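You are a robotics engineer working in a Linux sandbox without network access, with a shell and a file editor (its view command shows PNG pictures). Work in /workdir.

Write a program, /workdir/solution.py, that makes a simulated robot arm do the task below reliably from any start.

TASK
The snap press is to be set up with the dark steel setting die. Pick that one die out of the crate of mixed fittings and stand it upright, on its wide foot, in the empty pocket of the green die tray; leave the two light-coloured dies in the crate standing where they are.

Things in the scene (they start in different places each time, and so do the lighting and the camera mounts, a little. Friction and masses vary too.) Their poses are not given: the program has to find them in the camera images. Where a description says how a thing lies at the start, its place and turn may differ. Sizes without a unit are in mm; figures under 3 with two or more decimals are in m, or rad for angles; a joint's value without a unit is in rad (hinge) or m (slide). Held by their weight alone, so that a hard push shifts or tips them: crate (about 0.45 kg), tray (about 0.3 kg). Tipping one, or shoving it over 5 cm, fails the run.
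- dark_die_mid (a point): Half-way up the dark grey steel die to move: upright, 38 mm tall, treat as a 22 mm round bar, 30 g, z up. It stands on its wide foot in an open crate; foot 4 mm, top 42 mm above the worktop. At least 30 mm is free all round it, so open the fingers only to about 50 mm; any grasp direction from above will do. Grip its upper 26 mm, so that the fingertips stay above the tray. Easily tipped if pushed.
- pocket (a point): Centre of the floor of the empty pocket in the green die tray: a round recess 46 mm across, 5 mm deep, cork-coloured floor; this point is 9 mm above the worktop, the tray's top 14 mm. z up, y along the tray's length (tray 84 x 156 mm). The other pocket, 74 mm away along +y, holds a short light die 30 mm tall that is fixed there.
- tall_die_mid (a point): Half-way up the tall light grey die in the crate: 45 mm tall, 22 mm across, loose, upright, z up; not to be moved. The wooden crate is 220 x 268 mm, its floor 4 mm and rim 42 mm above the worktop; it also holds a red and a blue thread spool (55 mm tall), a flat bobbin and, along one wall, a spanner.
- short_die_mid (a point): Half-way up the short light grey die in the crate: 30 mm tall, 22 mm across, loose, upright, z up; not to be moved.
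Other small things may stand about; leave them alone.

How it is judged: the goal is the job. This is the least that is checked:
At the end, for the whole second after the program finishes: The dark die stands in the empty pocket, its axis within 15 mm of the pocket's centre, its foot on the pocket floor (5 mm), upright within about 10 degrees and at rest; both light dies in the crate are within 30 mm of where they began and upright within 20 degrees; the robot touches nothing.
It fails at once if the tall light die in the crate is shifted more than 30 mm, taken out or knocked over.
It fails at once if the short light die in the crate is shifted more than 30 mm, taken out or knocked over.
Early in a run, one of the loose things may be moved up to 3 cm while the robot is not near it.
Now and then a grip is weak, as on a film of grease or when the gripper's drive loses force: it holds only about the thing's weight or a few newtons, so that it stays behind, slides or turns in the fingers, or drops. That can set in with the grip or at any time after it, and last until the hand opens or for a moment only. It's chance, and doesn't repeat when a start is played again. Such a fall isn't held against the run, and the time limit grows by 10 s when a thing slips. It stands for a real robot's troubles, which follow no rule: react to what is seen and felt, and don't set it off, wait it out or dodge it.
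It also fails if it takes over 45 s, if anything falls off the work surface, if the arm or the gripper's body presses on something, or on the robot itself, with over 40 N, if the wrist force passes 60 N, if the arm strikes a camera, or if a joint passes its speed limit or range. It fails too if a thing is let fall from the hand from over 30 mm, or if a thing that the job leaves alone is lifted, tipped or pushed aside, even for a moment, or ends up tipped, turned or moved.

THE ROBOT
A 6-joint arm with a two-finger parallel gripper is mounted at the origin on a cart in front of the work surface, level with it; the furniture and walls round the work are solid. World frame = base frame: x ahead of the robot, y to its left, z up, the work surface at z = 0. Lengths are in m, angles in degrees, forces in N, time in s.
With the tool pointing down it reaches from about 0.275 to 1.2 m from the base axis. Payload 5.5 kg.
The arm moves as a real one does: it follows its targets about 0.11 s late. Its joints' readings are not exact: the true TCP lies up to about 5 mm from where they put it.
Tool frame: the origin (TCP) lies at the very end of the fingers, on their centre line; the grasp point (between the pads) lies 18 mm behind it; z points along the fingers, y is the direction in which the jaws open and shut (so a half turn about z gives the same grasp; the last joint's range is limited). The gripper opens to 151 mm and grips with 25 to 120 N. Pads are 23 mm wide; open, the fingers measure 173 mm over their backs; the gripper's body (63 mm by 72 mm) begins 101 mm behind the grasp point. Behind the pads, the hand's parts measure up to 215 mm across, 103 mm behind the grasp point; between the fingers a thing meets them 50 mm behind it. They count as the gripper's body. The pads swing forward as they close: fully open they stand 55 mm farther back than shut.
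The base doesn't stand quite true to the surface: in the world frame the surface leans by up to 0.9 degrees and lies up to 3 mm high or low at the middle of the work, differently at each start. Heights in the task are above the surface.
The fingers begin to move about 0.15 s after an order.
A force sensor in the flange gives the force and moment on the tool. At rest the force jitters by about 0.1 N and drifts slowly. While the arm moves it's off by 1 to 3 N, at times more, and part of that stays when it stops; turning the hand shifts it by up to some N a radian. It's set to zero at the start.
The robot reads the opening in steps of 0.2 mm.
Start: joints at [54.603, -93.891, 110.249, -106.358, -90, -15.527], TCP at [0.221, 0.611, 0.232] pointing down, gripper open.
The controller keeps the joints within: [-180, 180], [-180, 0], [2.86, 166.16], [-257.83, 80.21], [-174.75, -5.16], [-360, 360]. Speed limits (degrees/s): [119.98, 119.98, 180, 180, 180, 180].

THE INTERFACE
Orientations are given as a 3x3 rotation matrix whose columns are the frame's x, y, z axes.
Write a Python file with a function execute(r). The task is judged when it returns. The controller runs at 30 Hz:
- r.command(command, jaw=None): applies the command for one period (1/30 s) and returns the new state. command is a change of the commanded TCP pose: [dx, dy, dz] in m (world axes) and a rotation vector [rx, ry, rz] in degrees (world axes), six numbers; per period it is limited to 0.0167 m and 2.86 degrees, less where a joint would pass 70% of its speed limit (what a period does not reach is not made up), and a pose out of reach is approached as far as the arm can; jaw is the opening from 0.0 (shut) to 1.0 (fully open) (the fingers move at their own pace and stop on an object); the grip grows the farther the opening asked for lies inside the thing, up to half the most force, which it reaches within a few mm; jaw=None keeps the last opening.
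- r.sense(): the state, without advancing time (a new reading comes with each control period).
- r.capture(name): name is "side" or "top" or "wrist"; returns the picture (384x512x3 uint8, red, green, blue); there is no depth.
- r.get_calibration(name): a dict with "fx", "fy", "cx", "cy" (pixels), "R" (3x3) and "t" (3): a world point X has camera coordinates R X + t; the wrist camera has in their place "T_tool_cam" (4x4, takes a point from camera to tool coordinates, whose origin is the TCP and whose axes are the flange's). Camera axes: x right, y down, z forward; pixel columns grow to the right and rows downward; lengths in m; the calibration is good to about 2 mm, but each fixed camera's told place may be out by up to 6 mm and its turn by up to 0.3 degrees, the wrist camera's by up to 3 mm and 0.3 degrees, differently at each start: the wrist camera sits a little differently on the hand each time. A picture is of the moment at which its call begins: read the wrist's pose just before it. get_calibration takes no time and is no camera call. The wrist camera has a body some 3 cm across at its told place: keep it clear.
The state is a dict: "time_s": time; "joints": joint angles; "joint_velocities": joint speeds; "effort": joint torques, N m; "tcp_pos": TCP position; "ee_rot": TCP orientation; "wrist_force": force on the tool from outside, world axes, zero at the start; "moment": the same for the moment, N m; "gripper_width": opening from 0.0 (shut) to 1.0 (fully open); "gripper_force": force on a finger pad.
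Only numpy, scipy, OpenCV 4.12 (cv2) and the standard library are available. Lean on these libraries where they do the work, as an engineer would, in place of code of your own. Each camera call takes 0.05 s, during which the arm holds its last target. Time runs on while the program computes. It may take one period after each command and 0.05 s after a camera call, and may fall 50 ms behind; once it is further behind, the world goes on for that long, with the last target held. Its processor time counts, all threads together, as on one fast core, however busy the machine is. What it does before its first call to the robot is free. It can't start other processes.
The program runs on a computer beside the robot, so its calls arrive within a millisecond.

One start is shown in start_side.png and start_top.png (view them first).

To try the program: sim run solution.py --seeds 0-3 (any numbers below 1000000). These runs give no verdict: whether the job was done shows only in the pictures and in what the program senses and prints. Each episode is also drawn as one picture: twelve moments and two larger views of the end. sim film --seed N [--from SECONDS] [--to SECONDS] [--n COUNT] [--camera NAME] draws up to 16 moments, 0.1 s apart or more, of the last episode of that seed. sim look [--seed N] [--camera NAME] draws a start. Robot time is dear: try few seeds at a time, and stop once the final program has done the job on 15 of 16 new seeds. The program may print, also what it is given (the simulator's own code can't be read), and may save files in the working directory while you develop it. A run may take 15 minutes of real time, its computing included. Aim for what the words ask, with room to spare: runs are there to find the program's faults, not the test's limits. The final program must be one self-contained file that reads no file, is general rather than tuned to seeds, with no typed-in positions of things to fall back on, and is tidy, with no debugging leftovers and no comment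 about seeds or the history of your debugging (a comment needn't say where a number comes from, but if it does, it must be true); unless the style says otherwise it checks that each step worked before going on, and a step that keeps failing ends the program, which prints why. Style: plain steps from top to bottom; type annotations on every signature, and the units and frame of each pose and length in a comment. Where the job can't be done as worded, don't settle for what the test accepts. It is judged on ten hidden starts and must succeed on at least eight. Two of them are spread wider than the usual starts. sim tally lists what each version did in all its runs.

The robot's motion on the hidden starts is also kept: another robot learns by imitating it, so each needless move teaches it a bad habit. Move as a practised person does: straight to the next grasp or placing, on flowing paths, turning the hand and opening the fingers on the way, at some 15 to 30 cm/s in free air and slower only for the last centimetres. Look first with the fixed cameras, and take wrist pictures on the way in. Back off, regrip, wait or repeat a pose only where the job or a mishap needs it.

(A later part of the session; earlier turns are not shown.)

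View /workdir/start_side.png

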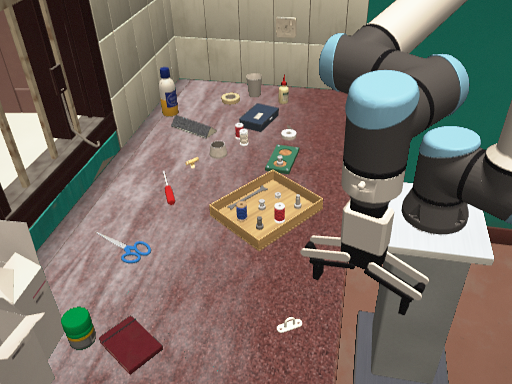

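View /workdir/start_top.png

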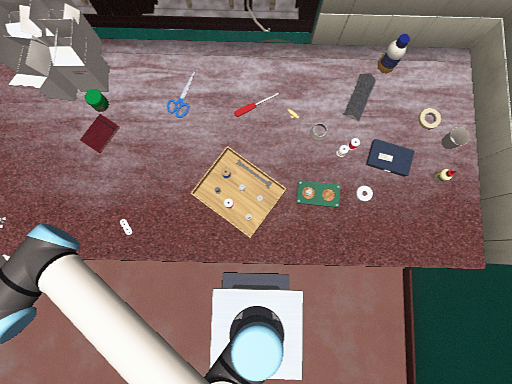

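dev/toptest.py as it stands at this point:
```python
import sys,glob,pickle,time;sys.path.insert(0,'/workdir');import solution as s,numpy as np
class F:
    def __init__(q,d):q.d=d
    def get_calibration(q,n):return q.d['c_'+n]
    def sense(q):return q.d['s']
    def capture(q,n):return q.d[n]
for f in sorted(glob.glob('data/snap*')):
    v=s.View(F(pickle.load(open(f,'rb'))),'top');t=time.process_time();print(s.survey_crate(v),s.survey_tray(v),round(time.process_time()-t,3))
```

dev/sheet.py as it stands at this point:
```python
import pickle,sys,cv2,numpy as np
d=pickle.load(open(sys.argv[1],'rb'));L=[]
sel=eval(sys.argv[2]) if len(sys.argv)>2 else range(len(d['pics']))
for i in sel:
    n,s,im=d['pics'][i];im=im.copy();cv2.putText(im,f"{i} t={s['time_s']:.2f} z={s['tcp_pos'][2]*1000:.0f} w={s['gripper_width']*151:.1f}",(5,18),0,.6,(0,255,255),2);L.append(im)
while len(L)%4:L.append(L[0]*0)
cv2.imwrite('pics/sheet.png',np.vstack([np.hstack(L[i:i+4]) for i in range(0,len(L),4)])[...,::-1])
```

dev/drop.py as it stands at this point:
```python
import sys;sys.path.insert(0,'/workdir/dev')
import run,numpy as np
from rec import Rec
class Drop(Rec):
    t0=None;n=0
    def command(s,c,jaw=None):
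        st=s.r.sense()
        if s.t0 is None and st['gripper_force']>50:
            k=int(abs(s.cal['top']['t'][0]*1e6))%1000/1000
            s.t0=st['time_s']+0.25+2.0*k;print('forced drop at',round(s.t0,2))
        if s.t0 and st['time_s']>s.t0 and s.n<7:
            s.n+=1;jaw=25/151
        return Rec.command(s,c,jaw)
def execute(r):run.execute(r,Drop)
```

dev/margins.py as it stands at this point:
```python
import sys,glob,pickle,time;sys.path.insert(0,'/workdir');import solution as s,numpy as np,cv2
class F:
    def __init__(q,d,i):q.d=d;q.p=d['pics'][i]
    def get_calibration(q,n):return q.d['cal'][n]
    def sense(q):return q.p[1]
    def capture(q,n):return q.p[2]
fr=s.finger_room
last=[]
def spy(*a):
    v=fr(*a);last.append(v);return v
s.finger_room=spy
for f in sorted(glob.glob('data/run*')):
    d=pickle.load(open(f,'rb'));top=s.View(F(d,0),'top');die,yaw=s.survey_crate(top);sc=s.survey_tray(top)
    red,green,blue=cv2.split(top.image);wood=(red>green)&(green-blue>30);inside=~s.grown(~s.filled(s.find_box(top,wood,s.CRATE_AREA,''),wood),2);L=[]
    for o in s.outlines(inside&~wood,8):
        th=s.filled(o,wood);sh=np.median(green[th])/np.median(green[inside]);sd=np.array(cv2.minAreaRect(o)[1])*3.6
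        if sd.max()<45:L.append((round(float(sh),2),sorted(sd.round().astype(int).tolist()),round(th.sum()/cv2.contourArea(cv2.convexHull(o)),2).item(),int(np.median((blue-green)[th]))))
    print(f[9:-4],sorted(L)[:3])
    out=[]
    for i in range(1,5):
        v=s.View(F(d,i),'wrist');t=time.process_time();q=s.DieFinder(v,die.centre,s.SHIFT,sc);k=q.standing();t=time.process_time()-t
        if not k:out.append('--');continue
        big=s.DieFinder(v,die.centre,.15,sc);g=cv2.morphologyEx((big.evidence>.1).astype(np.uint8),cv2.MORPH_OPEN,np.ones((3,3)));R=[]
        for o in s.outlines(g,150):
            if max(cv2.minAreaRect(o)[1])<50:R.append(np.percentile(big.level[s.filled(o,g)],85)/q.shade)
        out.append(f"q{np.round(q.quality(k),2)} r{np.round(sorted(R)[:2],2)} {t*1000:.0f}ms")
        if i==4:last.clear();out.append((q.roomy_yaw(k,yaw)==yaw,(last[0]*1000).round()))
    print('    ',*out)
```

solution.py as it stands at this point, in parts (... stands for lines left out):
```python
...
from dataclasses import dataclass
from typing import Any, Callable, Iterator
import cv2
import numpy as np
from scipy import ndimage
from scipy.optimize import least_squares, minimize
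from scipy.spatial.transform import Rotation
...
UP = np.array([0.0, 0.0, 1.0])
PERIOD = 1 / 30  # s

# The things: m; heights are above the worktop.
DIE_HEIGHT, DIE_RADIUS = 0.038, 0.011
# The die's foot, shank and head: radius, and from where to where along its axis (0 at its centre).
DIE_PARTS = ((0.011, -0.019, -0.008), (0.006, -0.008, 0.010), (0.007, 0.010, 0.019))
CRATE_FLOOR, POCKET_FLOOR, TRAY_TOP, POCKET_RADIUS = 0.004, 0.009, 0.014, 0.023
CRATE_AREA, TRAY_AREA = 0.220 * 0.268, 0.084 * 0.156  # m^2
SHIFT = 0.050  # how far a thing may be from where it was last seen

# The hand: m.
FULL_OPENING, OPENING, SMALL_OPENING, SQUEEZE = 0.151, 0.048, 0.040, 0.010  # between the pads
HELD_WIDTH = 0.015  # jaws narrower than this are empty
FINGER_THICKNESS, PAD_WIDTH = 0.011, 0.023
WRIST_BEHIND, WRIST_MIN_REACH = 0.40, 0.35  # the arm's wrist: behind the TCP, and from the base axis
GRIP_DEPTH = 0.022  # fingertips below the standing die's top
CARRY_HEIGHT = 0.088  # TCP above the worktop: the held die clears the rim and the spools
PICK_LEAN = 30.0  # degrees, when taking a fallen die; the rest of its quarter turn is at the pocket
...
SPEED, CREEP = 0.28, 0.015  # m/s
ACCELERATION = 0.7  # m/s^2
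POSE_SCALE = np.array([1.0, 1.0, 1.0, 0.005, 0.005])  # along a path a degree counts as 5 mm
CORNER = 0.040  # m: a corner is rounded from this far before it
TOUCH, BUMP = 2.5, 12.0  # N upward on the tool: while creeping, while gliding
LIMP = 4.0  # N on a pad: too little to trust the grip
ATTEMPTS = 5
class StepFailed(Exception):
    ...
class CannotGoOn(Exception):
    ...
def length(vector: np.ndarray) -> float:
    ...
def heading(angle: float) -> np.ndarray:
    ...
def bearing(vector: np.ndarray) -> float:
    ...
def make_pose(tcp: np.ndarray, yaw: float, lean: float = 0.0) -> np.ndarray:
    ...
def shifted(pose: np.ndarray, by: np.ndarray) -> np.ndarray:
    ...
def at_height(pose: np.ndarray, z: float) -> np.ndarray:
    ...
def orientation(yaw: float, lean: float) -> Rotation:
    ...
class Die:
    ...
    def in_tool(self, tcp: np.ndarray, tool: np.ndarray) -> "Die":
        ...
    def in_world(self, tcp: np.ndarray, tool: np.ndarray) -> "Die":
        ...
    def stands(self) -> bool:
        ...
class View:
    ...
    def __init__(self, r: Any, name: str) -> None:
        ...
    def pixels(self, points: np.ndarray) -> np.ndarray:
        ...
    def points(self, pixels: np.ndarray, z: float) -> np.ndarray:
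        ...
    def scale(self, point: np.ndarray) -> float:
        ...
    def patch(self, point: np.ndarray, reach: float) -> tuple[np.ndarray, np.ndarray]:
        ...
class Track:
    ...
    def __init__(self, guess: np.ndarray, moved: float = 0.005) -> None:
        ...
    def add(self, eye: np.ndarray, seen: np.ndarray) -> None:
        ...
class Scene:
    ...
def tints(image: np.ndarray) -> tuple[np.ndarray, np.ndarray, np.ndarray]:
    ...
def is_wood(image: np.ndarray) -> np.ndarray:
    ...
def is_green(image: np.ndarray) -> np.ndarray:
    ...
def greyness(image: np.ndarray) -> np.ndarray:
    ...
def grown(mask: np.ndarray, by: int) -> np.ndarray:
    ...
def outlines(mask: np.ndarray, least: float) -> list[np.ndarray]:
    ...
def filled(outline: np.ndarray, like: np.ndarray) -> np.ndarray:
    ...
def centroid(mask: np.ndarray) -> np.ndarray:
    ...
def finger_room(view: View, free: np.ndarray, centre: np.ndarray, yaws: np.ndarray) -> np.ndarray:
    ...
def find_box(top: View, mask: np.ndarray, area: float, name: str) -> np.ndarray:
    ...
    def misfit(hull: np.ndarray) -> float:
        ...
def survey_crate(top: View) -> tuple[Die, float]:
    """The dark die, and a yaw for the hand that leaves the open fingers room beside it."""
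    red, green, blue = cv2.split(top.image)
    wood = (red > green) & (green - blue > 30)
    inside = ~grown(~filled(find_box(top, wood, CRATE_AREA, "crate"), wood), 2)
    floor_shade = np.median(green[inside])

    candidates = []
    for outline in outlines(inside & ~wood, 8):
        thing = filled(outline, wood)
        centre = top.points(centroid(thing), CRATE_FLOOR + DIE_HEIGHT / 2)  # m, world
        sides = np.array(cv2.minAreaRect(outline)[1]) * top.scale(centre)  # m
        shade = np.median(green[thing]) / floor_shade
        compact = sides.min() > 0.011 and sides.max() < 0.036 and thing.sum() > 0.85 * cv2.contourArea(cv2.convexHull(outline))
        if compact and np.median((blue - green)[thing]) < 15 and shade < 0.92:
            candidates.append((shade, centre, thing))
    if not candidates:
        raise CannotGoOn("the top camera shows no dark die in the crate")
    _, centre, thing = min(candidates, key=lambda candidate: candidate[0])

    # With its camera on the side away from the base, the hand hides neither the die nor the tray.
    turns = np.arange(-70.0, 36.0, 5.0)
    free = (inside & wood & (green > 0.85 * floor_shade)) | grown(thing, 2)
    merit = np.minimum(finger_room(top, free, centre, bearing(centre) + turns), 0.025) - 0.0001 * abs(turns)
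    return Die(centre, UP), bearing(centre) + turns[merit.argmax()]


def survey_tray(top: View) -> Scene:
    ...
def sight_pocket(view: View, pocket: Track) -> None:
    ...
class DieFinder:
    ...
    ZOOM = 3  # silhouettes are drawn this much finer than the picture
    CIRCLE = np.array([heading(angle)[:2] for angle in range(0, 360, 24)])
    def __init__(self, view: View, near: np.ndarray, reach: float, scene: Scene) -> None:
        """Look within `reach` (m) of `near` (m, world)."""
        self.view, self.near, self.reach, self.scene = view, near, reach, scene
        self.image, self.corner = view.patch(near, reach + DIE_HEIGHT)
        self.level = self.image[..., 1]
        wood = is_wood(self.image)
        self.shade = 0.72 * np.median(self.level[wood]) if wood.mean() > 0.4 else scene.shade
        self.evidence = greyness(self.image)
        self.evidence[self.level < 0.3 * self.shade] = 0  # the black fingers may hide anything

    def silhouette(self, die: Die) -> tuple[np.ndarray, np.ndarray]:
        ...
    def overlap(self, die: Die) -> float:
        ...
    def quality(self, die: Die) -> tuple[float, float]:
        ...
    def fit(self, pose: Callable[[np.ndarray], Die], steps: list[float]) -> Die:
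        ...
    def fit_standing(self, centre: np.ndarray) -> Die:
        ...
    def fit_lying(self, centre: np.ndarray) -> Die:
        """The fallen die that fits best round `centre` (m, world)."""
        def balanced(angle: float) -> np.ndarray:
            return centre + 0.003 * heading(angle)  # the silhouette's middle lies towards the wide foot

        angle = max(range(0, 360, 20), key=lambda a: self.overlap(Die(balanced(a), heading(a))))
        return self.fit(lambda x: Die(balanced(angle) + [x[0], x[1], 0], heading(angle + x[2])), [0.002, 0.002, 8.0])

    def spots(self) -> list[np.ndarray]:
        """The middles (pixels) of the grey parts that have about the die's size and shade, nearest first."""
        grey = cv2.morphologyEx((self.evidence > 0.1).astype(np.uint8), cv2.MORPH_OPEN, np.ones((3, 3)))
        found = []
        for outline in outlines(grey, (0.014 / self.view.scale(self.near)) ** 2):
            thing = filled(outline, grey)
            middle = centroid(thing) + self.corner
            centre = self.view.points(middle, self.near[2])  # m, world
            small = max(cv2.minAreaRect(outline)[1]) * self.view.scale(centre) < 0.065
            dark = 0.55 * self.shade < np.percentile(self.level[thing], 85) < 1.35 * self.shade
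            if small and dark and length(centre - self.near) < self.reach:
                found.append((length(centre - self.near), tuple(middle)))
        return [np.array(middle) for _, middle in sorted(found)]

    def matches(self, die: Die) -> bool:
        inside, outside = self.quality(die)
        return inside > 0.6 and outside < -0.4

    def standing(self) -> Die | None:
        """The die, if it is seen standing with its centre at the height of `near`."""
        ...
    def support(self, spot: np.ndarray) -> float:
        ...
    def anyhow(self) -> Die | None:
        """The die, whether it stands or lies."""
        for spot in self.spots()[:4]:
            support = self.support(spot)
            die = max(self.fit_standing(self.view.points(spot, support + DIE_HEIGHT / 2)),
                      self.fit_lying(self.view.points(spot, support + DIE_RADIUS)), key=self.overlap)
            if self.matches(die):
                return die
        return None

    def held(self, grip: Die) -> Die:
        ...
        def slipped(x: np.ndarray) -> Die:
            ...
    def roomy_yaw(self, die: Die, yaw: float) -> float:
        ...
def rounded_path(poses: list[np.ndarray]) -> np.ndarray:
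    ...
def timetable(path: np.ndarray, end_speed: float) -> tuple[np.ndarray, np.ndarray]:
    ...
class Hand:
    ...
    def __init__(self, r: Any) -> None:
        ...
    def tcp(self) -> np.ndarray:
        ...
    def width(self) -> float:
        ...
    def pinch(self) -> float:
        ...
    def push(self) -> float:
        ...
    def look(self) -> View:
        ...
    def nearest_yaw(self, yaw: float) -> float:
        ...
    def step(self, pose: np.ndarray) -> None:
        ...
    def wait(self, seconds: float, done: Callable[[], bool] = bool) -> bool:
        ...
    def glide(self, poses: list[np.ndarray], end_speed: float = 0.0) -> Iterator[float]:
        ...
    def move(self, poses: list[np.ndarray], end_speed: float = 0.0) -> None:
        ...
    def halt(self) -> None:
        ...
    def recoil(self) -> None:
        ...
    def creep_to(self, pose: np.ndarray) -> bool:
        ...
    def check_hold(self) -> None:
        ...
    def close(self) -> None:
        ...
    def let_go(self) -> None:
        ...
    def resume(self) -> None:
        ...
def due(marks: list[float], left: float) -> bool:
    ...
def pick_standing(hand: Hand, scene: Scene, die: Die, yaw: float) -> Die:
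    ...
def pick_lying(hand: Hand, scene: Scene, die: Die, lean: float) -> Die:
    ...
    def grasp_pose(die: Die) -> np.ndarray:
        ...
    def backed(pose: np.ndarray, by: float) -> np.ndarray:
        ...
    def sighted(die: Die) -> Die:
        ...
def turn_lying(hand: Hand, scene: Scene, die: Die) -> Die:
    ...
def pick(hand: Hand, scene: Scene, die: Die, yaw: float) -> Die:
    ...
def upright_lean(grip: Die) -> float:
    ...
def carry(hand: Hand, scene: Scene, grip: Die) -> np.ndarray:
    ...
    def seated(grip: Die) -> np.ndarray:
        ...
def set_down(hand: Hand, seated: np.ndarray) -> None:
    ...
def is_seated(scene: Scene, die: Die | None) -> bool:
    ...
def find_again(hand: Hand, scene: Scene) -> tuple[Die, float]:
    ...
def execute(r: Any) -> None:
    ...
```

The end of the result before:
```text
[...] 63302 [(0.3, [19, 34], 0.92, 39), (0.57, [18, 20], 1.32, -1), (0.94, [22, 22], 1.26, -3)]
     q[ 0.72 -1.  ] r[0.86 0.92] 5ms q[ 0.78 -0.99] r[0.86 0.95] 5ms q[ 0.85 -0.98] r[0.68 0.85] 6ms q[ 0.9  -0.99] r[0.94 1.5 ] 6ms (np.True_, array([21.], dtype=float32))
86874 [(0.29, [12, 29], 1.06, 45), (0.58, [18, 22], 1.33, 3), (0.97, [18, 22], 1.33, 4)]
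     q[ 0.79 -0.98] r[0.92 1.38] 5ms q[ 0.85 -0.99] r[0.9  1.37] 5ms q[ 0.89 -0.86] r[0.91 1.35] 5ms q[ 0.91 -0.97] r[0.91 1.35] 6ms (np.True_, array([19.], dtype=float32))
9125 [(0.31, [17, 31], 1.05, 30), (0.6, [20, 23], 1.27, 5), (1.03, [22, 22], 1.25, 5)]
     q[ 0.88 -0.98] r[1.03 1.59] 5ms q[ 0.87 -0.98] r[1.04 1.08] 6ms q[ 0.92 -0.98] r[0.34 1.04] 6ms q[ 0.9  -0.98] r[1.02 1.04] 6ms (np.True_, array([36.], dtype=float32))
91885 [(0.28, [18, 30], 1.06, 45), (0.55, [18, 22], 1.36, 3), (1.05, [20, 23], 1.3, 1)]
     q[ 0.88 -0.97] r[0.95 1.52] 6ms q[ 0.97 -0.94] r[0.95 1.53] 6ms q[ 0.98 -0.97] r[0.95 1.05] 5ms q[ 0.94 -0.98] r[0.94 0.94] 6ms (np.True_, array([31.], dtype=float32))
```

```bash
cd /workdir; python3 - <<'E'
t=open('solution.py').read()
def rep(a,b):
    global t
    assert t.count(a)==1,(t.count(a),a)
    t=t.replace(a,b)
rep('''        compact = sides.min() > 0.011 and sides.max() < 0.036 and thing.sum() > 0.85 * cv2.contourArea(cv2.convexHull(outline))
        if compact and np.median((blue - green)[thing]) < 15 and shade < 0.92:
''','''        blue_thread = np.percentile((blue - green)[thing], 80) > 20
        if sides.min() > 0.011 and sides.max() < 0.036 and shade < 0.9 and not blue_thread:
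''')
rep('''            dark = 0.55 * self.shade < np.percentile(self.level[thing], 85) < 1.35 * self.shade
            if small and dark and length(centre - self.near) < self.reach:
                found.append((length(centre - self.near), tuple(middle)))''','''            brightness = np.percentile(self.level[thing], 85) / max(self.shade, 1.0)  # a light die's is about 1.5
            if small and 0.55 < brightness < 1.3 and length(centre - self.near) < self.reach:
                found.append((abs(np.log(brightness)) + length(centre - self.near), tuple(middle)))''')
rep("size and shade, nearest first","size and shade, likeliest first")
open('solution.py','w').write(t)
E
sed -i 's/int(np.median((blue-green)\[th\]))/int(np.percentile((blue-green)[th],80))/' dev/margins.py; python3 dev/margins.py | grep -v '^  '; python3 dev/toptest.py | cut -c1-60;  sim run dev/run.py --seeds 10-17 | grep -v "drawn\|saved\|seated True"
```

```text
10923 [(0.54, [18, 18], 1.38, 7), (0.99, [18, 22], 1.35, 8), (1.03, [18, 18], 1.39, 9)]
12512 [(0.38, [13, 28], 1.14, 70), (0.55, [20, 23], 1.29, 9), (0.94, [22, 25], 1.29, 7)]
30677 [(0.2, [21, 30], 0.81, 47), (0.5, [18, 18], 1.4, 6), (0.92, [18, 18], 1.4, 4)]
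38770 [(0.39, [16, 31], 0.98, 68), (0.61, [18, 22], 1.35, 6), (1.07, [18, 25], 1.29, 7)]
43119 [(0.3, [18, 28], 1.12, 61), (0.58, [18, 22], 1.3, 5), (0.96, [22, 22], 1.3, 8)]
598 [(0.3, [17, 31], 1.0, 61), (0.64, [18, 20], 1.33, 5), (0.99, [18, 18], 1.4, 4)]
63302 [(0.3, [19, 34], 0.92, 69), (0.57, [18, 20], 1.32, 5), (0.94, [22, 22], 1.26, 2)]
86874 [(0.29, [12, 29], 1.06, 54), (0.58, [18, 22], 1.33, 7), (0.97, [18, 22], 1.33, 7)]
9125 [(0.31, [17, 31], 1.05, 70), (0.6, [20, 23], 1.27, 9), (1.03, [22, 22], 1.25, 9)]
91885 [(0.28, [18, 30], 1.06, 74), (0.55, [18, 22], 1.36, 10), (1.05, [20, 23], 1.3, 8)]
(Die(centre=array([0.57094127, 0.31059632, 0.023     ]), axi
(Die(centre=array([0.4752025 , 0.09237213, 0.023     ]), axi
(Die(centre=array([0.53270922, 0.24534672, 0.023     ]), axi
(Die(centre=array([0.46021529, 0.24603231, 0.023     ]), axi
(Die(centre=array([0.60877228, 0.12127518, 0.023     ]), axi
(Die(centre=array([0.56698088, 0.24709917, 0.023     ]), axi
(Die(centre=array([0.55053242, 0.26565455, 0.023     ]), axi
(Die(centre=array([0.53325914, 0.34840761, 0.023     ]), axi
(Die(centre=array([0.5943716 , 0.24245372, 0.023     ]), axi
(Die(centre=array([0.40265943, 0.18880051, 0.023     ]), axi
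(Die(centre=array([0.58423746, 0.20987262, 0.023     ]), axi
(Die(centre=array([0.47989795, 0.18338523, 0.023     ]), axi
seed 10: ran (9.57 s)
  peaks (forces smoothed over 0.04 s; joint_speed as a share of its limit): {'wrist_N': 15.53, 'joint_speed': 0.28}
  printed:
    3.55 picked; top-err [ 1.8 -4.   3.8] yaw 45 grip [-0.  0. -3.] [ 0.  0. -1.]
    5.17 held changed [-0.  0. -3.] [ 0.  0. -1.] -> [-0.  -2.6 -1.7] [ 0.  0. -1.]
    6.62 carried; rays 4 corr [  5.6 -27.4  -1.1]
    7.18 creep touch True z above limit 4.8 pinch 63
    The dark die stands in the pocket.
    max gap 0.083 pics 10
seed 11: ran (8.97 s)
  peaks (forces smoothed over 0.04 s; joint_speed as a share of its limit): {'wrist_N': 17.29, 'joint_speed': 0.27}
  printed:
    3.52 picked; top-err [14.6 -4.   1.3] yaw 26 grip [ 0. -0. -3.] [ 0.  0. -1.]
    4.60 held changed [ 0. -0. -3.] [ 0.  0. -1.] -> [ 0.   1.3 -2.3] [ 0.02  0.   -1.  ]
    6.08 carried; rays 4 corr [-0.7 19.5  1.9]
    6.58 creep touch True z above limit 5.6 pinch 63
    The dark die stands in the pocket.
    max gap 0.083 pics 10
seed 12: ran (9.67 s)
  peaks (forces smoothed over 0.04 s; joint_speed as a share of its limit): {'wrist_N': 18.82, 'joint_speed': 0.25}
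  printed:
    4.38 picked; top-err [ 4.1 -6.7  1.7] yaw -45 grip [-0.  0. -3.] [ 0.  0. -1.]
    6.35 held changed [-0.  0. -3.] [ 0.  0. -1.] -> [-0.  -0.8 -4.4] [-0.  0. -1.]
    6.82 carried; rays 3 corr [-11.8  -0.    2.9]
    7.28 creep touch True z above limit 6.2 pinch 63
    The dark die stands in the pocket.
    max gap 0.083 pics 10
seed 13: ran (9.3 s)
  peaks (forces smoothed over 0.04 s; joint_speed as a share of its limit): {'wrist_N': 15.57, 'joint_speed': 0.34}
  printed:
    3.25 picked; top-err [-2.3 -5.8  5.6] yaw 49 grip [-0. -0. -3.] [-0.  0. -1.]
    4.97 held changed [-0. -0. -3.] [-0.  0. -1.] -> [-0.   1.3 -2.3] [ 0.01  0.   -1.  ]
    6.45 carried; rays 4 corr [-14.5 -34.9  -2.4]
    6.92 creep touch True z above limit 6.2 pinch 63
    The dark die stands in the pocket.
    max gap 0.083 pics 10
seed 14: ran (9.5 s)
  peaks (forces smoothed over 0.04 s; joint_speed as a share of its limit): {'wrist_N': 13.83, 'joint_speed': 0.3}
  printed:
    4.18 picked; top-err [ 5.7 -9.9  3.1] yaw -16 grip [-0. -0. -3.] [ 0.  0. -1.]
    6.68 carried; rays 4 corr [ 20.  -15.3   0.8]
    7.12 creep touch True z above limit 6.5 pinch 63
    The dark die stands in the pocket.
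    max gap 0.083 pics 10
seed 15: ran (9.57 s)
  peaks (forces smoothed over 0.04 s; joint_speed as a share of its limit): {'wrist_N': 15.68, 'joint_speed': 0.26}
  printed:
    3.22 picked; top-err [ 3.6 -3.   6.9] yaw 52 grip [ 0. -0. -3.] [ 0.  0. -1.]
    5.07 held changed [ 0. -0. -3.] [ 0.  0. -1.] -> [ 0.  -3.3 -0.3] [ 0.  0. -1.]
    6.52 carried; rays 4 corr [20.2  4.7 -3.5]
    7.18 creep touch True z above limit 3.1 pinch 63
    The dark die stands in the pocket.
    max gap 0.083 pics 10
seed 16: ran (9.57 s)
  peaks (forces smoothed over 0.04 s; joint_speed as a share of its limit): {'wrist_N': 16.89, 'joint_speed': 0.34}
  printed:
    3.18 picked; top-err [8.8 3.3 6.7] yaw 32 grip [ 0. -0. -3.] [ 0.  0. -1.]
    5.20 held changed [ 0. -0. -3.] [ 0.  0. -1.] -> [ 0.  -0.5 -1.4] [ 0.02  0.   -1.  ]
    6.65 carried; rays 4 corr [ -4.4 -14.8   4.6]
    7.18 creep touch True z above limit 5.0 pinch 63
    The dark die stands in the pocket.
    max gap 0.083 pics 10
seed 17: ran (12.73 s)
  peaks (forces smoothed over 0.04 s; joint_speed as a share of its limit): {'wrist_N': 11.8, 'joint_speed': 0.32}
  printed:
    4.08 picked; top-err [12.1 -6.2  6.9] yaw -17 grip [-0.  0. -3.] [-0.  0. -1.]
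    7.08 carried; rays 4 corr [  8.4 -25.3  -5.4]
    7.72 creep touch True z above limit 3.5 pinch 20
    8.77 seated False None
    Looking again: the die did not end up standing in the pocket.
    8.95 anyhow None None 3
    10.00 anyhow None None 0
    11.28 anyhow [ 406.8 -309.3   29.5] [0. 0. 1.] [ 0.84 -0.98] 10
    11.43 anyhow [ 406.5 -309.3   29.5] [0. 0. 1.] [ 0.85 -0.98] 10
    The dark die stands in the pocket.
    max gap 0.083 pics 14
       grip 4.32 [604. 184.  34.] w=20.6 f=22.1
8 run
```

```bash
cd /workdir; f=$(ls -t data/run*|head -4); for x in $f; do python3 -c "
import pickle;d=pickle.load(open('$x','rb'));print('$x') if len(d['pics'])==14 else 0"; done > /tmp/f; f=$(cat /tmp/f); echo $f; python3 dev/sheet.py $f "range(6,14)"; python3 - <<E
import sys,pickle;sys.path.insert(0,'.');import solution as s,numpy as np,cv2
class F:
    def __init__(q,d,i):q.d=d;q.p=d['pics'][i]
    def get_calibration(q,n):return q.d['cal'][n]
    def sense(q):return q.p[1]
    def capture(q,n):return q.p[2]
import glob
for f in sorted(glob.glob('data/run*')):
    d=pickle.load(open(f,'rb'))
    if len(d['pics'])!=10 and f!='$f':continue
    top=s.View(F(d,0),'top');die,yaw=s.survey_crate(top);sc=s.survey_tray(top)
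    sh=[s.DieFinder(s.View(F(d,i),'wrist'),die.centre,.05,sc).shade for i in range(1,5)];sc.shade=sh[-1]
    v=s.View(F(d,9),'wrist');c=np.array([*v.tcp[:2],v.tcp[2]-.062]);q=s.DieFinder(v,c,.023,sc);k=q.fit_standing(c)
    cov,ev=q.silhouette(k);lv=cv2.getRectSubPix(np.ascontiguousarray(q.level),cov.shape,tuple(np.round(v.pixels(k.centre))-q.corner))
    print(f,np.round(sh),np.round(q.quality(k),2),'bright',(np.percentile(lv[cov>.9],85)/q.shade).round(2),len(q.spots()))
E
```

View /workdir/pics/sheet.png

```text
data/run_90967.pkl
data/run_20182.pkl [134. 126. 121. 115.] [ 0.88 -1.  ] bright 1.18 1
data/run_30677.pkl [138. 125. 118. 114.] [ 0.93 -0.97] bright 1.17 1
data/run_3097.pkl [140. 131. 124. 117.] [ 0.93 -0.98] bright 1.21 1
data/run_38770.pkl [155. 141. 132. 128.] [ 0.95 -0.96] bright 1.27 1
data/run_48804.pkl [141. 130. 120. 116.] [ 0.95 -0.94] bright 1.28 1
data/run_50363.pkl [118. 116. 111. 112.] [ 0.98 -0.93] bright 1.17 1
data/run_60832.pkl [130. 120. 116. 111.] [ 0.97 -0.92] bright 1.17 1
data/run_64658.pkl [132. 120. 118. 114.] [ 0.94 -0.96] bright 1.18 1
data/run_86874.pkl [166. 159. 152. 140.] [ 0.97 -0.95] bright 1.18 1
data/run_88222.pkl [128. 117. 112. 109.] [ 0.94 -0.97] bright 1.25 1
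data/run_90967.pkl [145. 130. 122. 118.] [ 0.94 -0.96] bright 1.32 0
data/run_9125.pkl [143. 129. 123. 118.] [ 0.9  -0.95] bright 1.08 1
data/run_91885.pkl [151. 151. 140. 137.] [ 0.95 -0.96] bright 1.18 1
```

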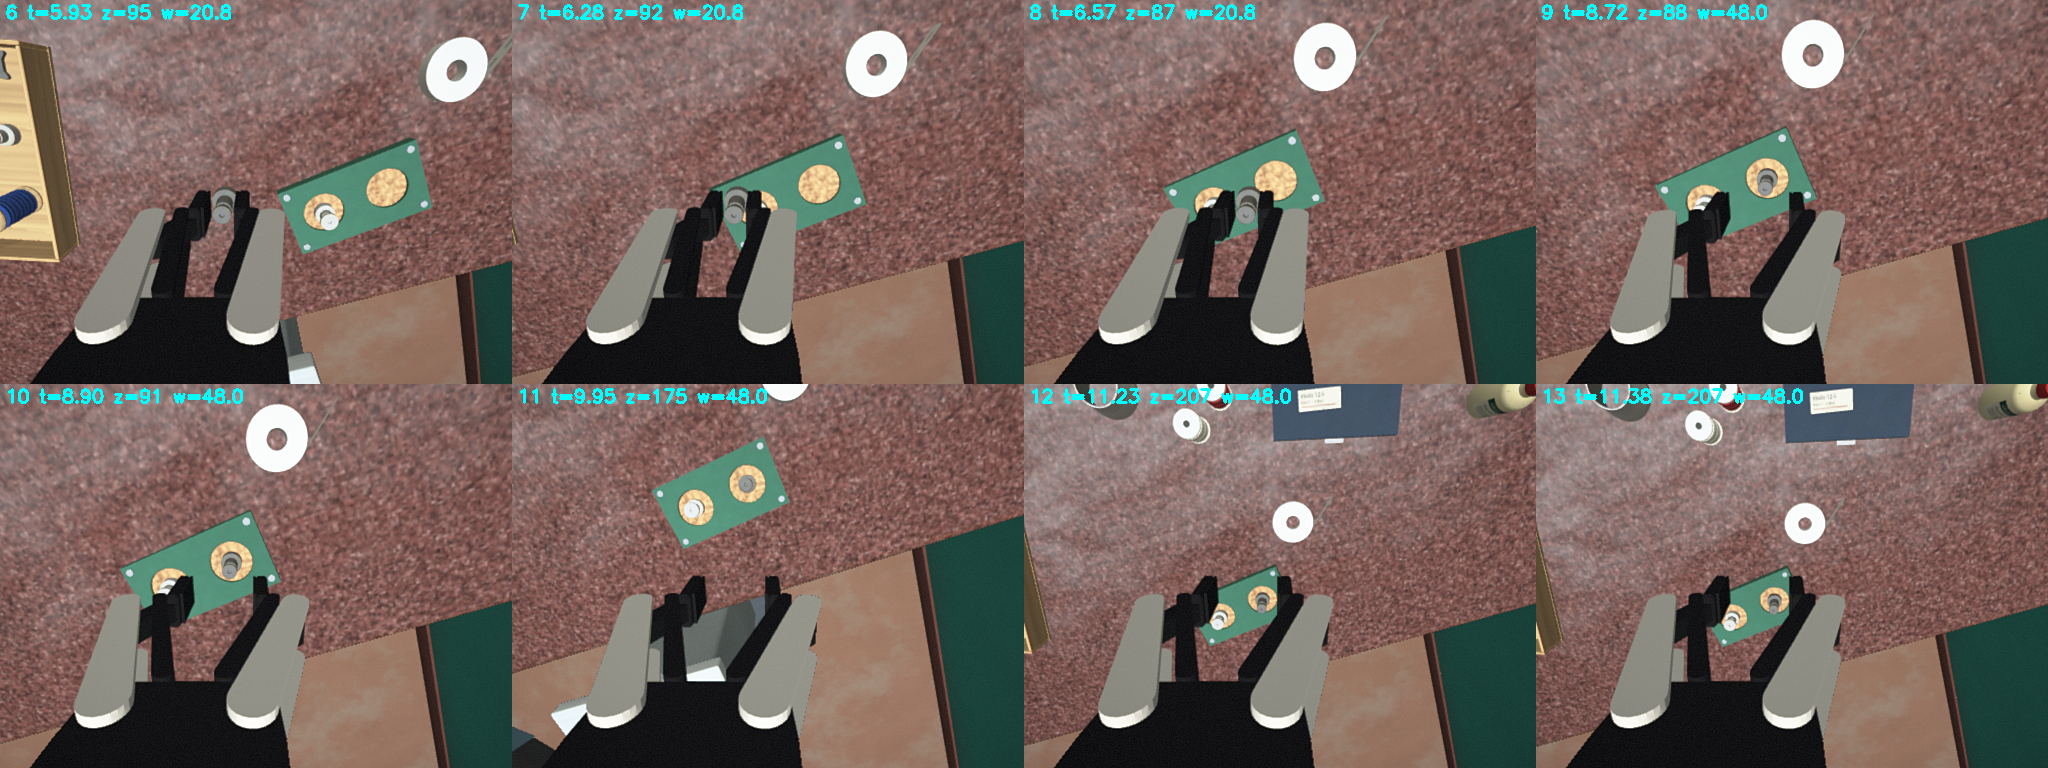

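```bash
cd /workdir; python3 - <<'E'
t=open('solution.py').read()
def rep(a,b):
    global t
    assert t.count(a)==1,(t.count(a),a)
    t=t.replace(a,b)
a=t.index('    def spots(');b=t.index('    def matches(')
t=t[:a]+'''    def brightness(self, thing: np.ndarray, centre: np.ndarray) -> float:
        """How bright the masked thing at `centre` (m, world) is: about 1 for the dark die, 1.5 for a light one."""
        around, _ = self.view.patch(centre, 0.025)
        floor = is_wood(around) & (around[..., 1] > 0.9 * self.shade)  # lit wood or cork, as under every light die
        # The exposure changes from picture to picture: it rises by about a quarter away from the bright crate.
        expected = DIE_TO_WOOD * np.percentile(around[floor, 1], 60) if floor.mean() > 0.2 else 1.25 * self.shade
        return float(np.percentile(self.level[thing], 85) / max(expected, 1.0))

    def spots(self) -> list[np.ndarray]:
        """The middles (pixels) of the grey parts that have about the die's size and shade, likeliest first."""
        grey = cv2.morphologyEx((self.evidence > 0.1).astype(np.uint8), cv2.MORPH_OPEN, np.ones((3, 3)))
        found = []
        for outline in outlines(grey, (0.014 / self.view.scale(self.near)) ** 2):
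            thing = filled(outline, grey)
            middle = centroid(thing) + self.corner
            centre = self.view.points(middle, self.near[2])  # m, world
            size = max(cv2.minAreaRect(outline)[1]) * self.view.scale(centre)  # m
            if 0.015 < size < 0.065 and length(centre - self.near) < self.reach:
                brightness = self.brightness(thing, centre)
                if 0.5 < brightness < 1.27:
                    found.append((abs(np.log(brightness)) + length(centre - self.near), tuple(middle)))
        return [np.array(middle) for _, middle in sorted(found)]

'''+t[b:]
rep("self.shade = 0.72 * np","self.shade = DIE_TO_WOOD * np")
rep("SHIFT = 0.050","DIE_TO_WOOD = 0.72  # the brightness of the dark die's top against that of wood or cork\nSHIFT = 0.050")
rep("self.spots()[:4]","self.spots()[:6]")
open('solution.py','w').write(t)
E
cat > dev/m2.py <<'E'
import sys,pickle,glob;sys.path.insert(0,'.');import solution as s,numpy as np,cv2
class F:
    def __init__(q,d,i):q.d=d;q.p=d['pics'][i]
    def get_calibration(q,n):return q.d['cal'][n]
    def sense(q):return q.p[1]
    def capture(q,n):return q.p[2]
L=[];b=s.DieFinder.brightness
def spy(q,t,c):
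    v=b(q,t,c);L.append(round(v,2));return v
s.DieFinder.brightness=spy
for f in sorted(glob.glob('data/run*')):
    d=pickle.load(open(f,'rb'))
    top=s.View(F(d,0),'top');die,yaw=s.survey_crate(top);sc=s.survey_tray(top);o=[]
    for i in range(1,5):
        v=s.View(F(d,i),'wrist');sc.shade=s.DieFinder(v,die.centre,.05,sc).shade
        L.clear();q=s.DieFinder(v,die.centre,.05,sc);k=q.standing();o.append((k is not None,sorted(L)))
    L.clear();k=s.DieFinder(v,die.centre,.2,sc).anyhow();o2=(sorted(L),k and (round(s.length(k.centre-die.centre)*1000),bool(k.stands())))
    v=s.View(F(d,-1),'wrist');L.clear();k=s.DieFinder(v,np.array([*v.tcp[:2],.03]),.45,sc).anyhow()
    print(f[9:-4],[x[1] for x in o],all(x[0] for x in o),'| wide',o2,'| end',sorted(L),k and (round(s.length((k.centre-v.tcp)[:2])*1000),bool(k.stands())))
E
python3 dev/m2.py
```

```text
10923 [[0.91], [0.89], [0.9], [0.89]] True | wide ([0.33, 0.9, 1.47, 1.5, 1.52, 1.64], (4, True)) | end [0.69, 1.09, 1.43] (32, True)
12512 [[0.94], [0.94], [0.94], [0.92]] True | wide ([0.92, 0.97, 1.51, 1.59, 1.82], (4, True)) | end [1.14, 1.5] (35, True)
20182 [[0.92], [0.94], [0.93], [0.93]] True | wide ([0.71, 0.93, 1.48], (5, True)) | end [0.83, 0.85, 0.85, 0.86, 0.88, 0.9, 1.08, 1.41, 1.53, 1.53] (5, True)
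30677 [[0.87], [0.88], [0.88], [0.87]] True | wide ([0.73, 0.77, 0.87, 1.47, 1.49], (7, True)) | end [0.72, 1.13, 1.67, 1.72, 1.89] (1, True)
3097 [[0.97, 1.75], [0.98, 1.79], [0.98], [0.97]] True | wide ([0.8, 0.97, 1.51, 1.56, 1.84], (8, True)) | end [0.87, 1.07, 1.54, 1.62, 1.72] (4, True)
38770 [[1.01], [1.0], [1.0], [1.01]] True | wide ([0.84, 0.85, 1.0, 1.63], (10, True)) | end [0.92, 1.22, 1.55, 1.87] (5, True)
43119 [[0.94], [0.92], [0.92], [0.9]] True | wide ([0.9, 1.52, 1.55, 1.57, 1.84], (5, True)) | end [1.21, 1.94] (5, True)
48804 [[1.01, 1.58], [1.01, 1.63], [1.01, 1.63], [0.99]] True | wide ([0.81, 0.84, 0.99, 1.72, 2.02], (8, True)) | end [0.52, 0.9, 1.23, 1.57] (7, True)
50363 [[1.05, 1.76], [1.06, 1.75], [1.06, 1.75], [1.04, 1.76]] True | wide ([1.04, 1.76, 1.85, 2.08], (7, True)) | end [1.04, 1.71] (2, True)
598 [[0.99], [0.99], [0.98], [0.98]] True | wide ([0.99, 1.68, 1.71, 1.77, 1.85], (6, True)) | end [0.31, 0.74, 1.23, 2.08] (4, True)
60832 [[1.04], [1.08], [1.13], [1.08]] True | wide ([0.39, 0.86, 1.08, 1.59, 1.63, 1.72, 1.93], (5, True)) | end [0.43, 0.95, 0.95, 1.19, 1.32, 1.69, 1.72, 1.91] (5, True)
63302 [[0.92], [0.94], [0.94], [0.93]] True | wide ([0.93, 1.47, 1.58, 1.58, 1.82], (11, True)) | end [0.86, 1.07, 1.72] (5, True)
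64658 [[0.91], [0.92], [0.96], [0.93]] True | wide ([0.92, 1.48, 1.49, 1.55, 1.75], (15, True)) | end [1.22, 2.05] (5, True)
86874 [[0.9], [0.88], [0.88], [0.9]] True | wide ([0.9, 1.41, 1.43, 1.54, 1.6], (7, True)) | end [0.81, 0.81, 0.83, 0.84, 1.29, 1.98] None
88222 [[1.02], [1.02], [1.01], [1.0]] True | wide ([0.35, 1.0, 1.69, 1.94], (11, True)) | end [0.32, 0.33, 1.07, 1.62] (5, True)
90967 [[0.94], [0.95], [0.95], [0.94, 1.68]] True | wide ([0.75, 0.75, 0.78, 0.94, 1.58, 1.62, 1.68], (12, True)) | end [0.85, 0.86, 0.98, 0.98, 0.99, 1.03, 1.06, 1.12, 1.63, 1.68, 1.69, 1.73] (104, True)
9125 [[0.99], [1.0], [1.0], [1.01]] True | wide ([0.44, 0.81, 0.87, 1.01, 1.58, 1.67, 1.94], (5, True)) | end [0.31, 0.86, 0.87, 0.9, 0.91, 0.93, 1.08, 1.53, 1.59, 1.59, 1.61, 1.73] (3, True)
91885 [[0.95], [0.96], [0.96], [0.95]] True | wide ([0.75, 0.75, 0.76, 0.95, 1.52, 1.6], (7, True)) | end [1.03, 1.46, 1.48] (2, True)
```

```bash
cd /workdir; cat > dev/m3.py <<'E'
exec(open('dev/m2.py').read().split('L=[]')[0])
L=[];b=s.DieFinder.brightness
def spy(q,t,c):
    a,_=q.view.patch(c,.025);fl=s.is_wood(a)&(a[...,1]>.9*q.shade);lv=np.percentile(q.level[t],85)
    if s.length((c-q.near)[:2])<.11:L.append(f"[d{s.length((c-q.near)[:2])*1000:.0f} lv{lv:.0f} fl{fl.mean():.2f} cork{np.percentile(a[fl,1],[60,90]).round() if fl.any() else 0} b{b(q,t,c):.2f}]")
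    return b(q,t,c)
s.DieFinder.brightness=spy
for f in sorted(glob.glob('data/run*')):
    d=pickle.load(open(f,'rb'))
    top=s.View(F(d,0),'top');die,yaw=s.survey_crate(top);sc=s.survey_tray(top)
    sc.shade=s.DieFinder(s.View(F(d,4),'wrist'),die.centre,.05,sc).shade
    for i in([-1] if len(d['pics'])<18 else [10,12,-1]):
        v=s.View(F(d,i),'wrist');L.clear();k=s.DieFinder(v,np.array([*v.tcp[:2],.03]),.45,sc).spots()
        print(f[9:-4],i,round(sc.shade),*L)
E
python3 dev/m3.py
```

```text
10923 10 134 [d81 lv144 fl0.00 cork0 b0.86] [d74 lv236 fl0.36 cork[192. 212.] b1.71]
10923 12 134 [d31 lv148 fl0.00 cork0 b0.88] [d61 lv253 fl0.00 cork0 b1.51] [d96 lv239 fl0.00 cork0 b1.43]
10923 -1 134 [d31 lv137 fl0.29 cork[175. 196.] b1.09]
12512 10 118 [d74 lv238 fl0.24 cork[175. 192.] b1.89] [d24 lv147 fl0.19 cork[176. 192.] b1.00]
12512 12 118 [d45 lv151 fl0.16 cork[181. 196.] b1.02]
12512 -1 118 [d31 lv124 fl0.27 cork[151. 161.] b1.14]
20182 -1 115 [d74 lv221 fl0.20 cork[168. 188.] b1.53] [d3 lv135 fl0.38 cork[174. 194.] b1.08]
30677 -1 114 [d2 lv133 fl0.37 cork[164. 179.] b1.13] [d72 lv222 fl0.34 cork[163. 176.] b1.89]
3097 -1 117 [d2 lv141 fl0.37 cork[183. 203.] b1.07] [d72 lv228 fl0.38 cork[184. 204.] b1.72]
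38770 -1 128 [d73 lv248 fl0.32 cork[184. 206.] b1.87] [d1 lv163 fl0.37 cork[185. 207.] b1.22]
43119 -1 132 [d74 lv240 fl0.33 cork[172. 189.] b1.94] [d1 lv150 fl0.40 cork[172. 191.] b1.21]
48804 -1 116 [d75 lv227 fl0.05 cork[172. 193.] b1.57] [d1 lv148 fl0.40 cork[167. 186.] b1.23]
50363 -1 112 [d1 lv131 fl0.41 cork[175. 191.] b1.04]
598 -1 104 [d1 lv132 fl0.38 cork[149. 163.] b1.23] [d75 lv225 fl0.35 cork[150. 163.] b2.08]
60832 -1 111 [d3 lv130 fl0.36 cork[152. 167.] b1.19] [d77 lv213 fl0.32 cork[155. 168.] b1.91] [d69 lv239 fl0.00 cork0 b1.72] [d98 lv184 fl0.00 cork0 b1.32]
63302 -1 124 [d2 lv142 fl0.38 cork[185. 200.] b1.07] [d78 lv229 fl0.42 cork[185. 199.] b1.72]
64658 -1 114 [d3 lv134 fl0.36 cork[152. 167.] b1.22] [d73 lv223 fl0.34 cork[151. 166.] b2.05]
86874 -1 140 [d3 lv164 fl0.36 cork[176. 196.] b1.29] [d73 lv249 fl0.33 cork[175. 194.] b1.98]
88222 -1 109 [d76 lv43 fl0.01 cork[180. 188.] b0.32] [d46 lv45 fl0.03 cork[162. 177.] b0.33] [d72 lv220 fl0.18 cork[177. 190.] b1.62] [d1 lv136 fl0.38 cork[176. 190.] b1.07]
90967 -1 118 [d97 lv151 fl0.37 cork[198. 214.] b1.06] [d52 lv255 fl0.00 cork0 b1.73]
9125 -1 118 [d72 lv46 fl0.04 cork[170. 189.] b0.31] [d72 lv207 fl0.32 cork[166. 184.] b1.73] [d3 lv127 fl0.40 cork[164. 181.] b1.08] [d99 lv138 fl0.00 cork0 b0.93]
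91885 -1 137 [d69 lv249 fl0.19 cork[214. 238.] b1.46] [d3 lv162 fl0.37 cork[218. 237.] b1.03]
```

```bash
cd /workdir; sed -i 's/np.percentile(around\[floor, 1\], 60)/np.percentile(around[floor, 1], 90)/; s/0.5 < brightness < 1.27/0.5 < brightness < 1.25/' solution.py; python3 dev/m2.py | sed 's/.*\]\] //' | cut -c1-170; sed -i 's/0.25+2.0\*k/0.45+1.2*k/' dev/drop.py; sim run dev/drop.py --seeds 18-23 | grep -v "drawn\|seated False\|printed"
```

```text
True | wide ([0.33, 0.86, 1.42, 1.45, 1.46, 1.6], (4, True)) | end [0.69, 0.97, 1.43] (32, True)
True | wide ([0.88, 0.95, 1.46, 1.56, 1.79], (4, True)) | end [1.07, 1.5] (35, True)
True | wide ([0.71, 0.9, 1.42], (5, True)) | end [0.83, 0.85, 0.85, 0.86, 0.88, 0.9, 0.97, 1.41, 1.53, 1.53] (5, True)
True | wide ([0.73, 0.77, 0.83, 1.39, 1.4], (7, True)) | end [0.72, 1.03, 1.67, 1.72, 1.75] (1, True)
True | wide ([0.8, 0.94, 1.44, 1.5, 1.79], (8, True)) | end [0.87, 0.97, 1.54, 1.55, 1.62] (4, True)
True | wide ([0.84, 0.85, 0.96, 1.57], (10, True)) | end [0.9, 1.09, 1.53, 1.67] (5, True)
True | wide ([0.88, 1.46, 1.48, 1.51, 1.81], (5, True)) | end [1.09, 1.76] (5, True)
True | wide ([0.81, 0.84, 0.97, 1.63, 1.96], (8, True)) | end [0.52, 0.9, 1.11, 1.57] (7, True)
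True | wide ([0.99, 1.68, 1.76, 2.03], (7, True)) | end [0.95, 1.71] (2, True)
True | wide ([0.96, 1.62, 1.63, 1.69, 1.8], (6, True)) | end [0.31, 0.74, 1.12, 1.92] (4, True)
True | wide ([0.36, 0.86, 1.05, 1.53, 1.57, 1.67, 1.87], (5, True)) | end [0.43, 0.95, 0.95, 1.08, 1.32, 1.69, 1.72, 1.76] (5, True)
True | wide ([0.9, 1.43, 1.49, 1.54, 1.76], (11, True)) | end [0.86, 0.99, 1.6] (5, True)
True | wide ([0.87, 1.36, 1.41, 1.5, 1.68], (15, True)) | end [1.11, 1.87] (5, True)
True | wide ([0.86, 1.37, 1.37, 1.48, 1.54], (7, True)) | end [0.81, 0.81, 0.83, 0.84, 1.16, 1.78] (3, True)
True | wide ([0.35, 0.97, 1.59, 1.87], (11, True)) | end [0.32, 0.33, 0.99, 1.62] (5, True)
True | wide ([0.75, 0.75, 0.78, 0.92, 1.52, 1.55, 1.6], (12, True)) | end [0.85, 0.86, 0.98, 0.98, 0.98, 0.98, 0.99, 1.03, 1.54, 1.63, 1.69, 1.73] (104, True)
True | wide ([0.43, 0.81, 0.87, 0.97, 1.54, 1.59, 1.89], (5, True)) | end [0.31, 0.86, 0.87, 0.9, 0.91, 0.93, 0.97, 1.53, 1.56, 1.59, 1.59, 1.61] (3, True)
True | wide ([0.75, 0.75, 0.76, 0.91, 1.47, 1.54], (7, True)) | end [0.95, 1.46, 1.48] (2, True)
seed 18: ran (12.23 s, 0.35 s of it while the program computed)
  peaks (forces smoothed over 0.04 s; joint_speed as a share of its limit): {'wrist_N': 15.41, 'joint_speed': 0.29}
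    3.58 picked; top-err [ 2.3 -9.   7.7] yaw 20 grip [ 0. -0. -3.] [ 0.  0. -1.]
    forced drop at 5.22
    5.58 held changed [ 0. -0. -3.] [ 0.  0. -1.] -> [0.  1.1 2.3] [-0.01  0.   -1.  ]
    5.82 carried; rays 4 corr [ 2.6 18.5  6.6]
    Looking again: the die slipped out of the fingers.
    6.78 anyhow None None 6
    7.87 anyhow None None 7
    9.23 anyhow None None 10
    10.93 anyhow None None 6
    Stopped: the die is nowhere to be seen.
    max gap 0.192 pics 13
    saved /workdir/data/run_70263.pkl
seed 19: ran (23.48 s, 0.33 s of it while the program computed)
  peaks (forces smoothed over 0.04 s; joint_speed as a share of its limit): {'wrist_N': 11.69, 'joint_speed': 0.36}
    3.32 picked; top-err [ 3.3 -8.4  6.9] yaw 35 grip [ 0. -0. -3.] [ 0.  0. -1.]
    forced drop at 4.18
    Looking again: the die slipped out of the fingers.
    5.00 anyhow [550.1 133.5  21.9] [ 0.03 -1.    0.  ] [ 0.88 -0.93] 3
    5.15 anyhow [550.4 133.9  21.9] [ 0.03 -1.    0.  ] [ 0.88 -0.91] 3
    Looking again: the fallen die is not lying where it was expected.
    9.22 anyhow None None 5
    10.23 anyhow [551.6 131.8  21.9] [ 0.04 -1.    0.  ] [ 0.88 -0.89] 6
    10.38 anyhow [551.6 131.5  21.9] [ 0.04 -1.    0.  ] [ 0.87 -0.88] 8
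    Looking again: the fallen die is not lying where it was expected.
    13.15 anyhow None None 6
    14.17 anyhow [551.9 131.6  21.9] [ 0.01 -1.    0.  ] [ 0.85 -0.9 ] 9
    14.32 anyhow [551.9 131.5  21.9] [ 0.03 -1.    0.  ] [ 0.88 -0.88] 7
    Looking again: the fallen die is not lying where it was expected.
    17.07 anyhow None None 6
    18.09 anyhow [551.6 131.7  21.9] [ 0.05 -1.    0.  ] [ 0.85 -0.88] 10
    18.24 anyhow [551.9 131.8  21.9] [ 0.03 -1.    0.  ] [ 0.87 -0.87] 6
    Looking again: the fallen die is not lying where it was expected.
    21.02 anyhow None None 7
    22.03 anyhow [551.8 131.8  21.9] [ 0.01 -1.    0.  ] [ 0.85 -0.89] 6
    22.18 anyhow [551.8 131.5  21.9] [ 0.04 -1.    0.  ] [ 0.89 -0.91] 7
    Stopped: the die is not in the pocket after 5 attempts.
    max gap 0.175 pics 27
    saved /workdir/data/run_21156.pkl
seed 20: ran (16.77 s)
  peaks (forces smoothed over 0.04 s; joint_speed as a share of its limit): {'wrist_N': 14.39, 'joint_speed': 0.45}
    3.52 picked; top-err [6.9 3.5 2.5] yaw 25 grip [-0. -0. -3.] [ 0.  0. -1.]
    forced drop at 4.01
    Looking again: the die slipped out of the fingers.
    4.87 anyhow [491.8 148.3  17.5] [0.08 1.   0.  ] [ 0.89 -0.97] 11
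    5.02 anyhow [491.7 148.5  17.5] [0.07 1.   0.  ] [ 0.89 -0.97] 10
    8.55 creep touch False z above limit 1.3 pinch 0
    8.85 picked; top-err [0. 0. 0.] yaw 86 grip [-4.4 -0.  -4.5] [ 0.87  0.   -0.5 ]
    12.45 held changed [-4.4 -0.  -4.5] [ 0.87  0.   -0.5 ] -> [-2.6  0.  -5.6] [ 0.85  0.   -0.52]
    13.52 carried; rays 3 corr [3.4 6.1 3.7]
    14.25 creep touch True z above limit 2.4 pinch 62
    15.47 seated True [ 2.4  2.5 19. ]
    15.47 seated True [ 2.4  2.5 19. ]
    The dark die stands in the pocket.
    max gap 0.133 pics 14
    saved /workdir/data/run_16953.pkl
seed 21: ran (22.28 s)
  peaks (forces smoothed over 0.04 s; joint_speed as a share of its limit): {'wrist_N': 21.63, 'joint_speed': 0.42}
    3.42 picked; top-err [-0.1 -9.   3. ] yaw -4 grip [-0.  0. -3.] [ 0.  0. -1.]
    forced drop at 4.09
    Looking again: the die slipped out of the fingers.
    4.97 anyhow None None 2
    5.98 anyhow [487.4 170.1  18. ] [0.99 0.11 0.  ] [ 0.73 -0.96] 1
    6.13 anyhow [487.6 170.   18. ] [0.99 0.13 0.  ] [ 0.73 -0.96] 1
    9.03 creep touch False z above limit 1.3 pinch 0
    9.30 picked; top-err [0. 0. 0.] yaw 7 grip [-4.4  0.  -4.5] [ 0.87  0.   -0.5 ]
    12.82 held changed [-4.4  0.  -4.5] [ 0.87  0.   -0.5 ] -> [-2.1 -1.9 -5.8] [ 0.97  0.   -0.25]
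    13.20 held changed [-2.1 -1.9 -5.8] [ 0.97  0.   -0.25] -> [-4.  -4.4 -5.3] [ 0.99  0.   -0.17]
    13.52 held changed [-4.  -4.4 -5.3] [ 0.99  0.   -0.17] -> [-8.  -6.1 -4.6] [ 1.   -0.    0.05]
    13.77 held changed [-8.  -6.1 -4.6] [ 1.   -0.    0.05] -> [-8.7 -4.1 -4.7] [ 1.   -0.   -0.02]
    Stopped: the die could not be lined up with the pocket.
    max gap 0.133 pics 31
       grip 12.95 [ 519. -130.   91.] w=20.4 f=81.4
       grip 13.08 [ 520. -141.   90.] w=20.6 f=120.4
       grip 13.23 [ 522. -155.   89.] w=20.6 f=163.3
       grip 13.58 [ 523. -182.   90.] w=20.4 f=94.8
    saved /workdir/data/run_93587.pkl
seed 22: ran (16.43 s)
  peaks (forces smoothed over 0.04 s; joint_speed as a share of its limit): {'wrist_N': 13.51, 'joint_speed': 0.38}
    3.35 picked; top-err [7.1 1.6 0.2] yaw 26 grip [-0. -0. -3.] [-0.  0. -1.]
    forced drop at 4.84
    5.32 held changed [-0. -0. -3.] [-0.  0. -1.] -> [-0.  6. 21.] [ 0.74  0.   -0.67]
    Looking again: the die slipped out of the fingers.
    5.67 anyhow [639.9 -99.7  21. ] [ 0.39 -0.92  0.  ] [ 0.89 -0.74] 3
    5.82 anyhow [639.9 -99.9  21. ] [ 0.39 -0.92  0.  ] [ 0.93 -0.83] 3
    9.62 creep touch True z above limit 2.1 pinch 8
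    10.22 picked; top-err [0. 0. 0.] yaw -66 grip [-3.6 -0.   2.7] [ 0.87  0.   -0.5 ]
    11.90 held changed [-3.6 -0.   2.7] [ 0.87  0.   -0.5 ] -> [-4.   0.4  2.9] [ 0.83  0.   -0.55]
    13.35 carried; rays 3 corr [ 0.3 -0.3  0.5]
    13.92 creep touch True z above limit 4.2 pinch 62
    15.13 seated True [ 1.8  0.7 19. ]
    15.13 seated True [ 1.8  0.7 19. ]
    The dark die stands in the pocket.
    max gap 0.133 pics 18
    saved /workdir/data/run_20204.pkl
seed 23: ran (18.32 s)
  peaks (forces smoothed over 0.04 s; joint_speed as a share of its limit): {'wrist_N': 12.88, 'joint_speed': 0.46}
    4.02 picked; top-err [3.4 2.4 7.2] yaw -18 grip [ 0. -0. -3.] [ 0.  0. -1.]
    forced drop at 5.61
    6.17 held changed [ 0. -0. -3.] [ 0.  0. -1.] -> [ 0.  6. 21.] [ 0.03  0.   -1.  ]
    Looking again: the die slipped out of the fingers.
    6.58 anyhow [472.9 -68.8  18.2] [-0.05  1.    0.  ] [ 0.89 -0.98] 3
    6.73 anyhow [472.8 -68.7  18.2] [-0.06  1.    0.  ] [ 0.91 -0.98] 2
    11.00 creep touch False z above limit 1.3 pinch 0
    11.30 picked; top-err [0. 0. 0.] yaw 93 grip [-4.4 -0.  -4.5] [ 0.87 -0.   -0.5 ]
    15.07 carried; rays 5 corr [0. 0. 0.]
    15.80 creep touch False z above limit 1.5 pinch 61
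    17.02 seated True [ 3.8  1.6 19. ]
    17.02 seated True [ 3.8  1.6 19. ]
    The dark die stands in the pocket.
    max gap 0.133 pics 17
    saved /workdir/data/run_53950.pkl
6 run
```

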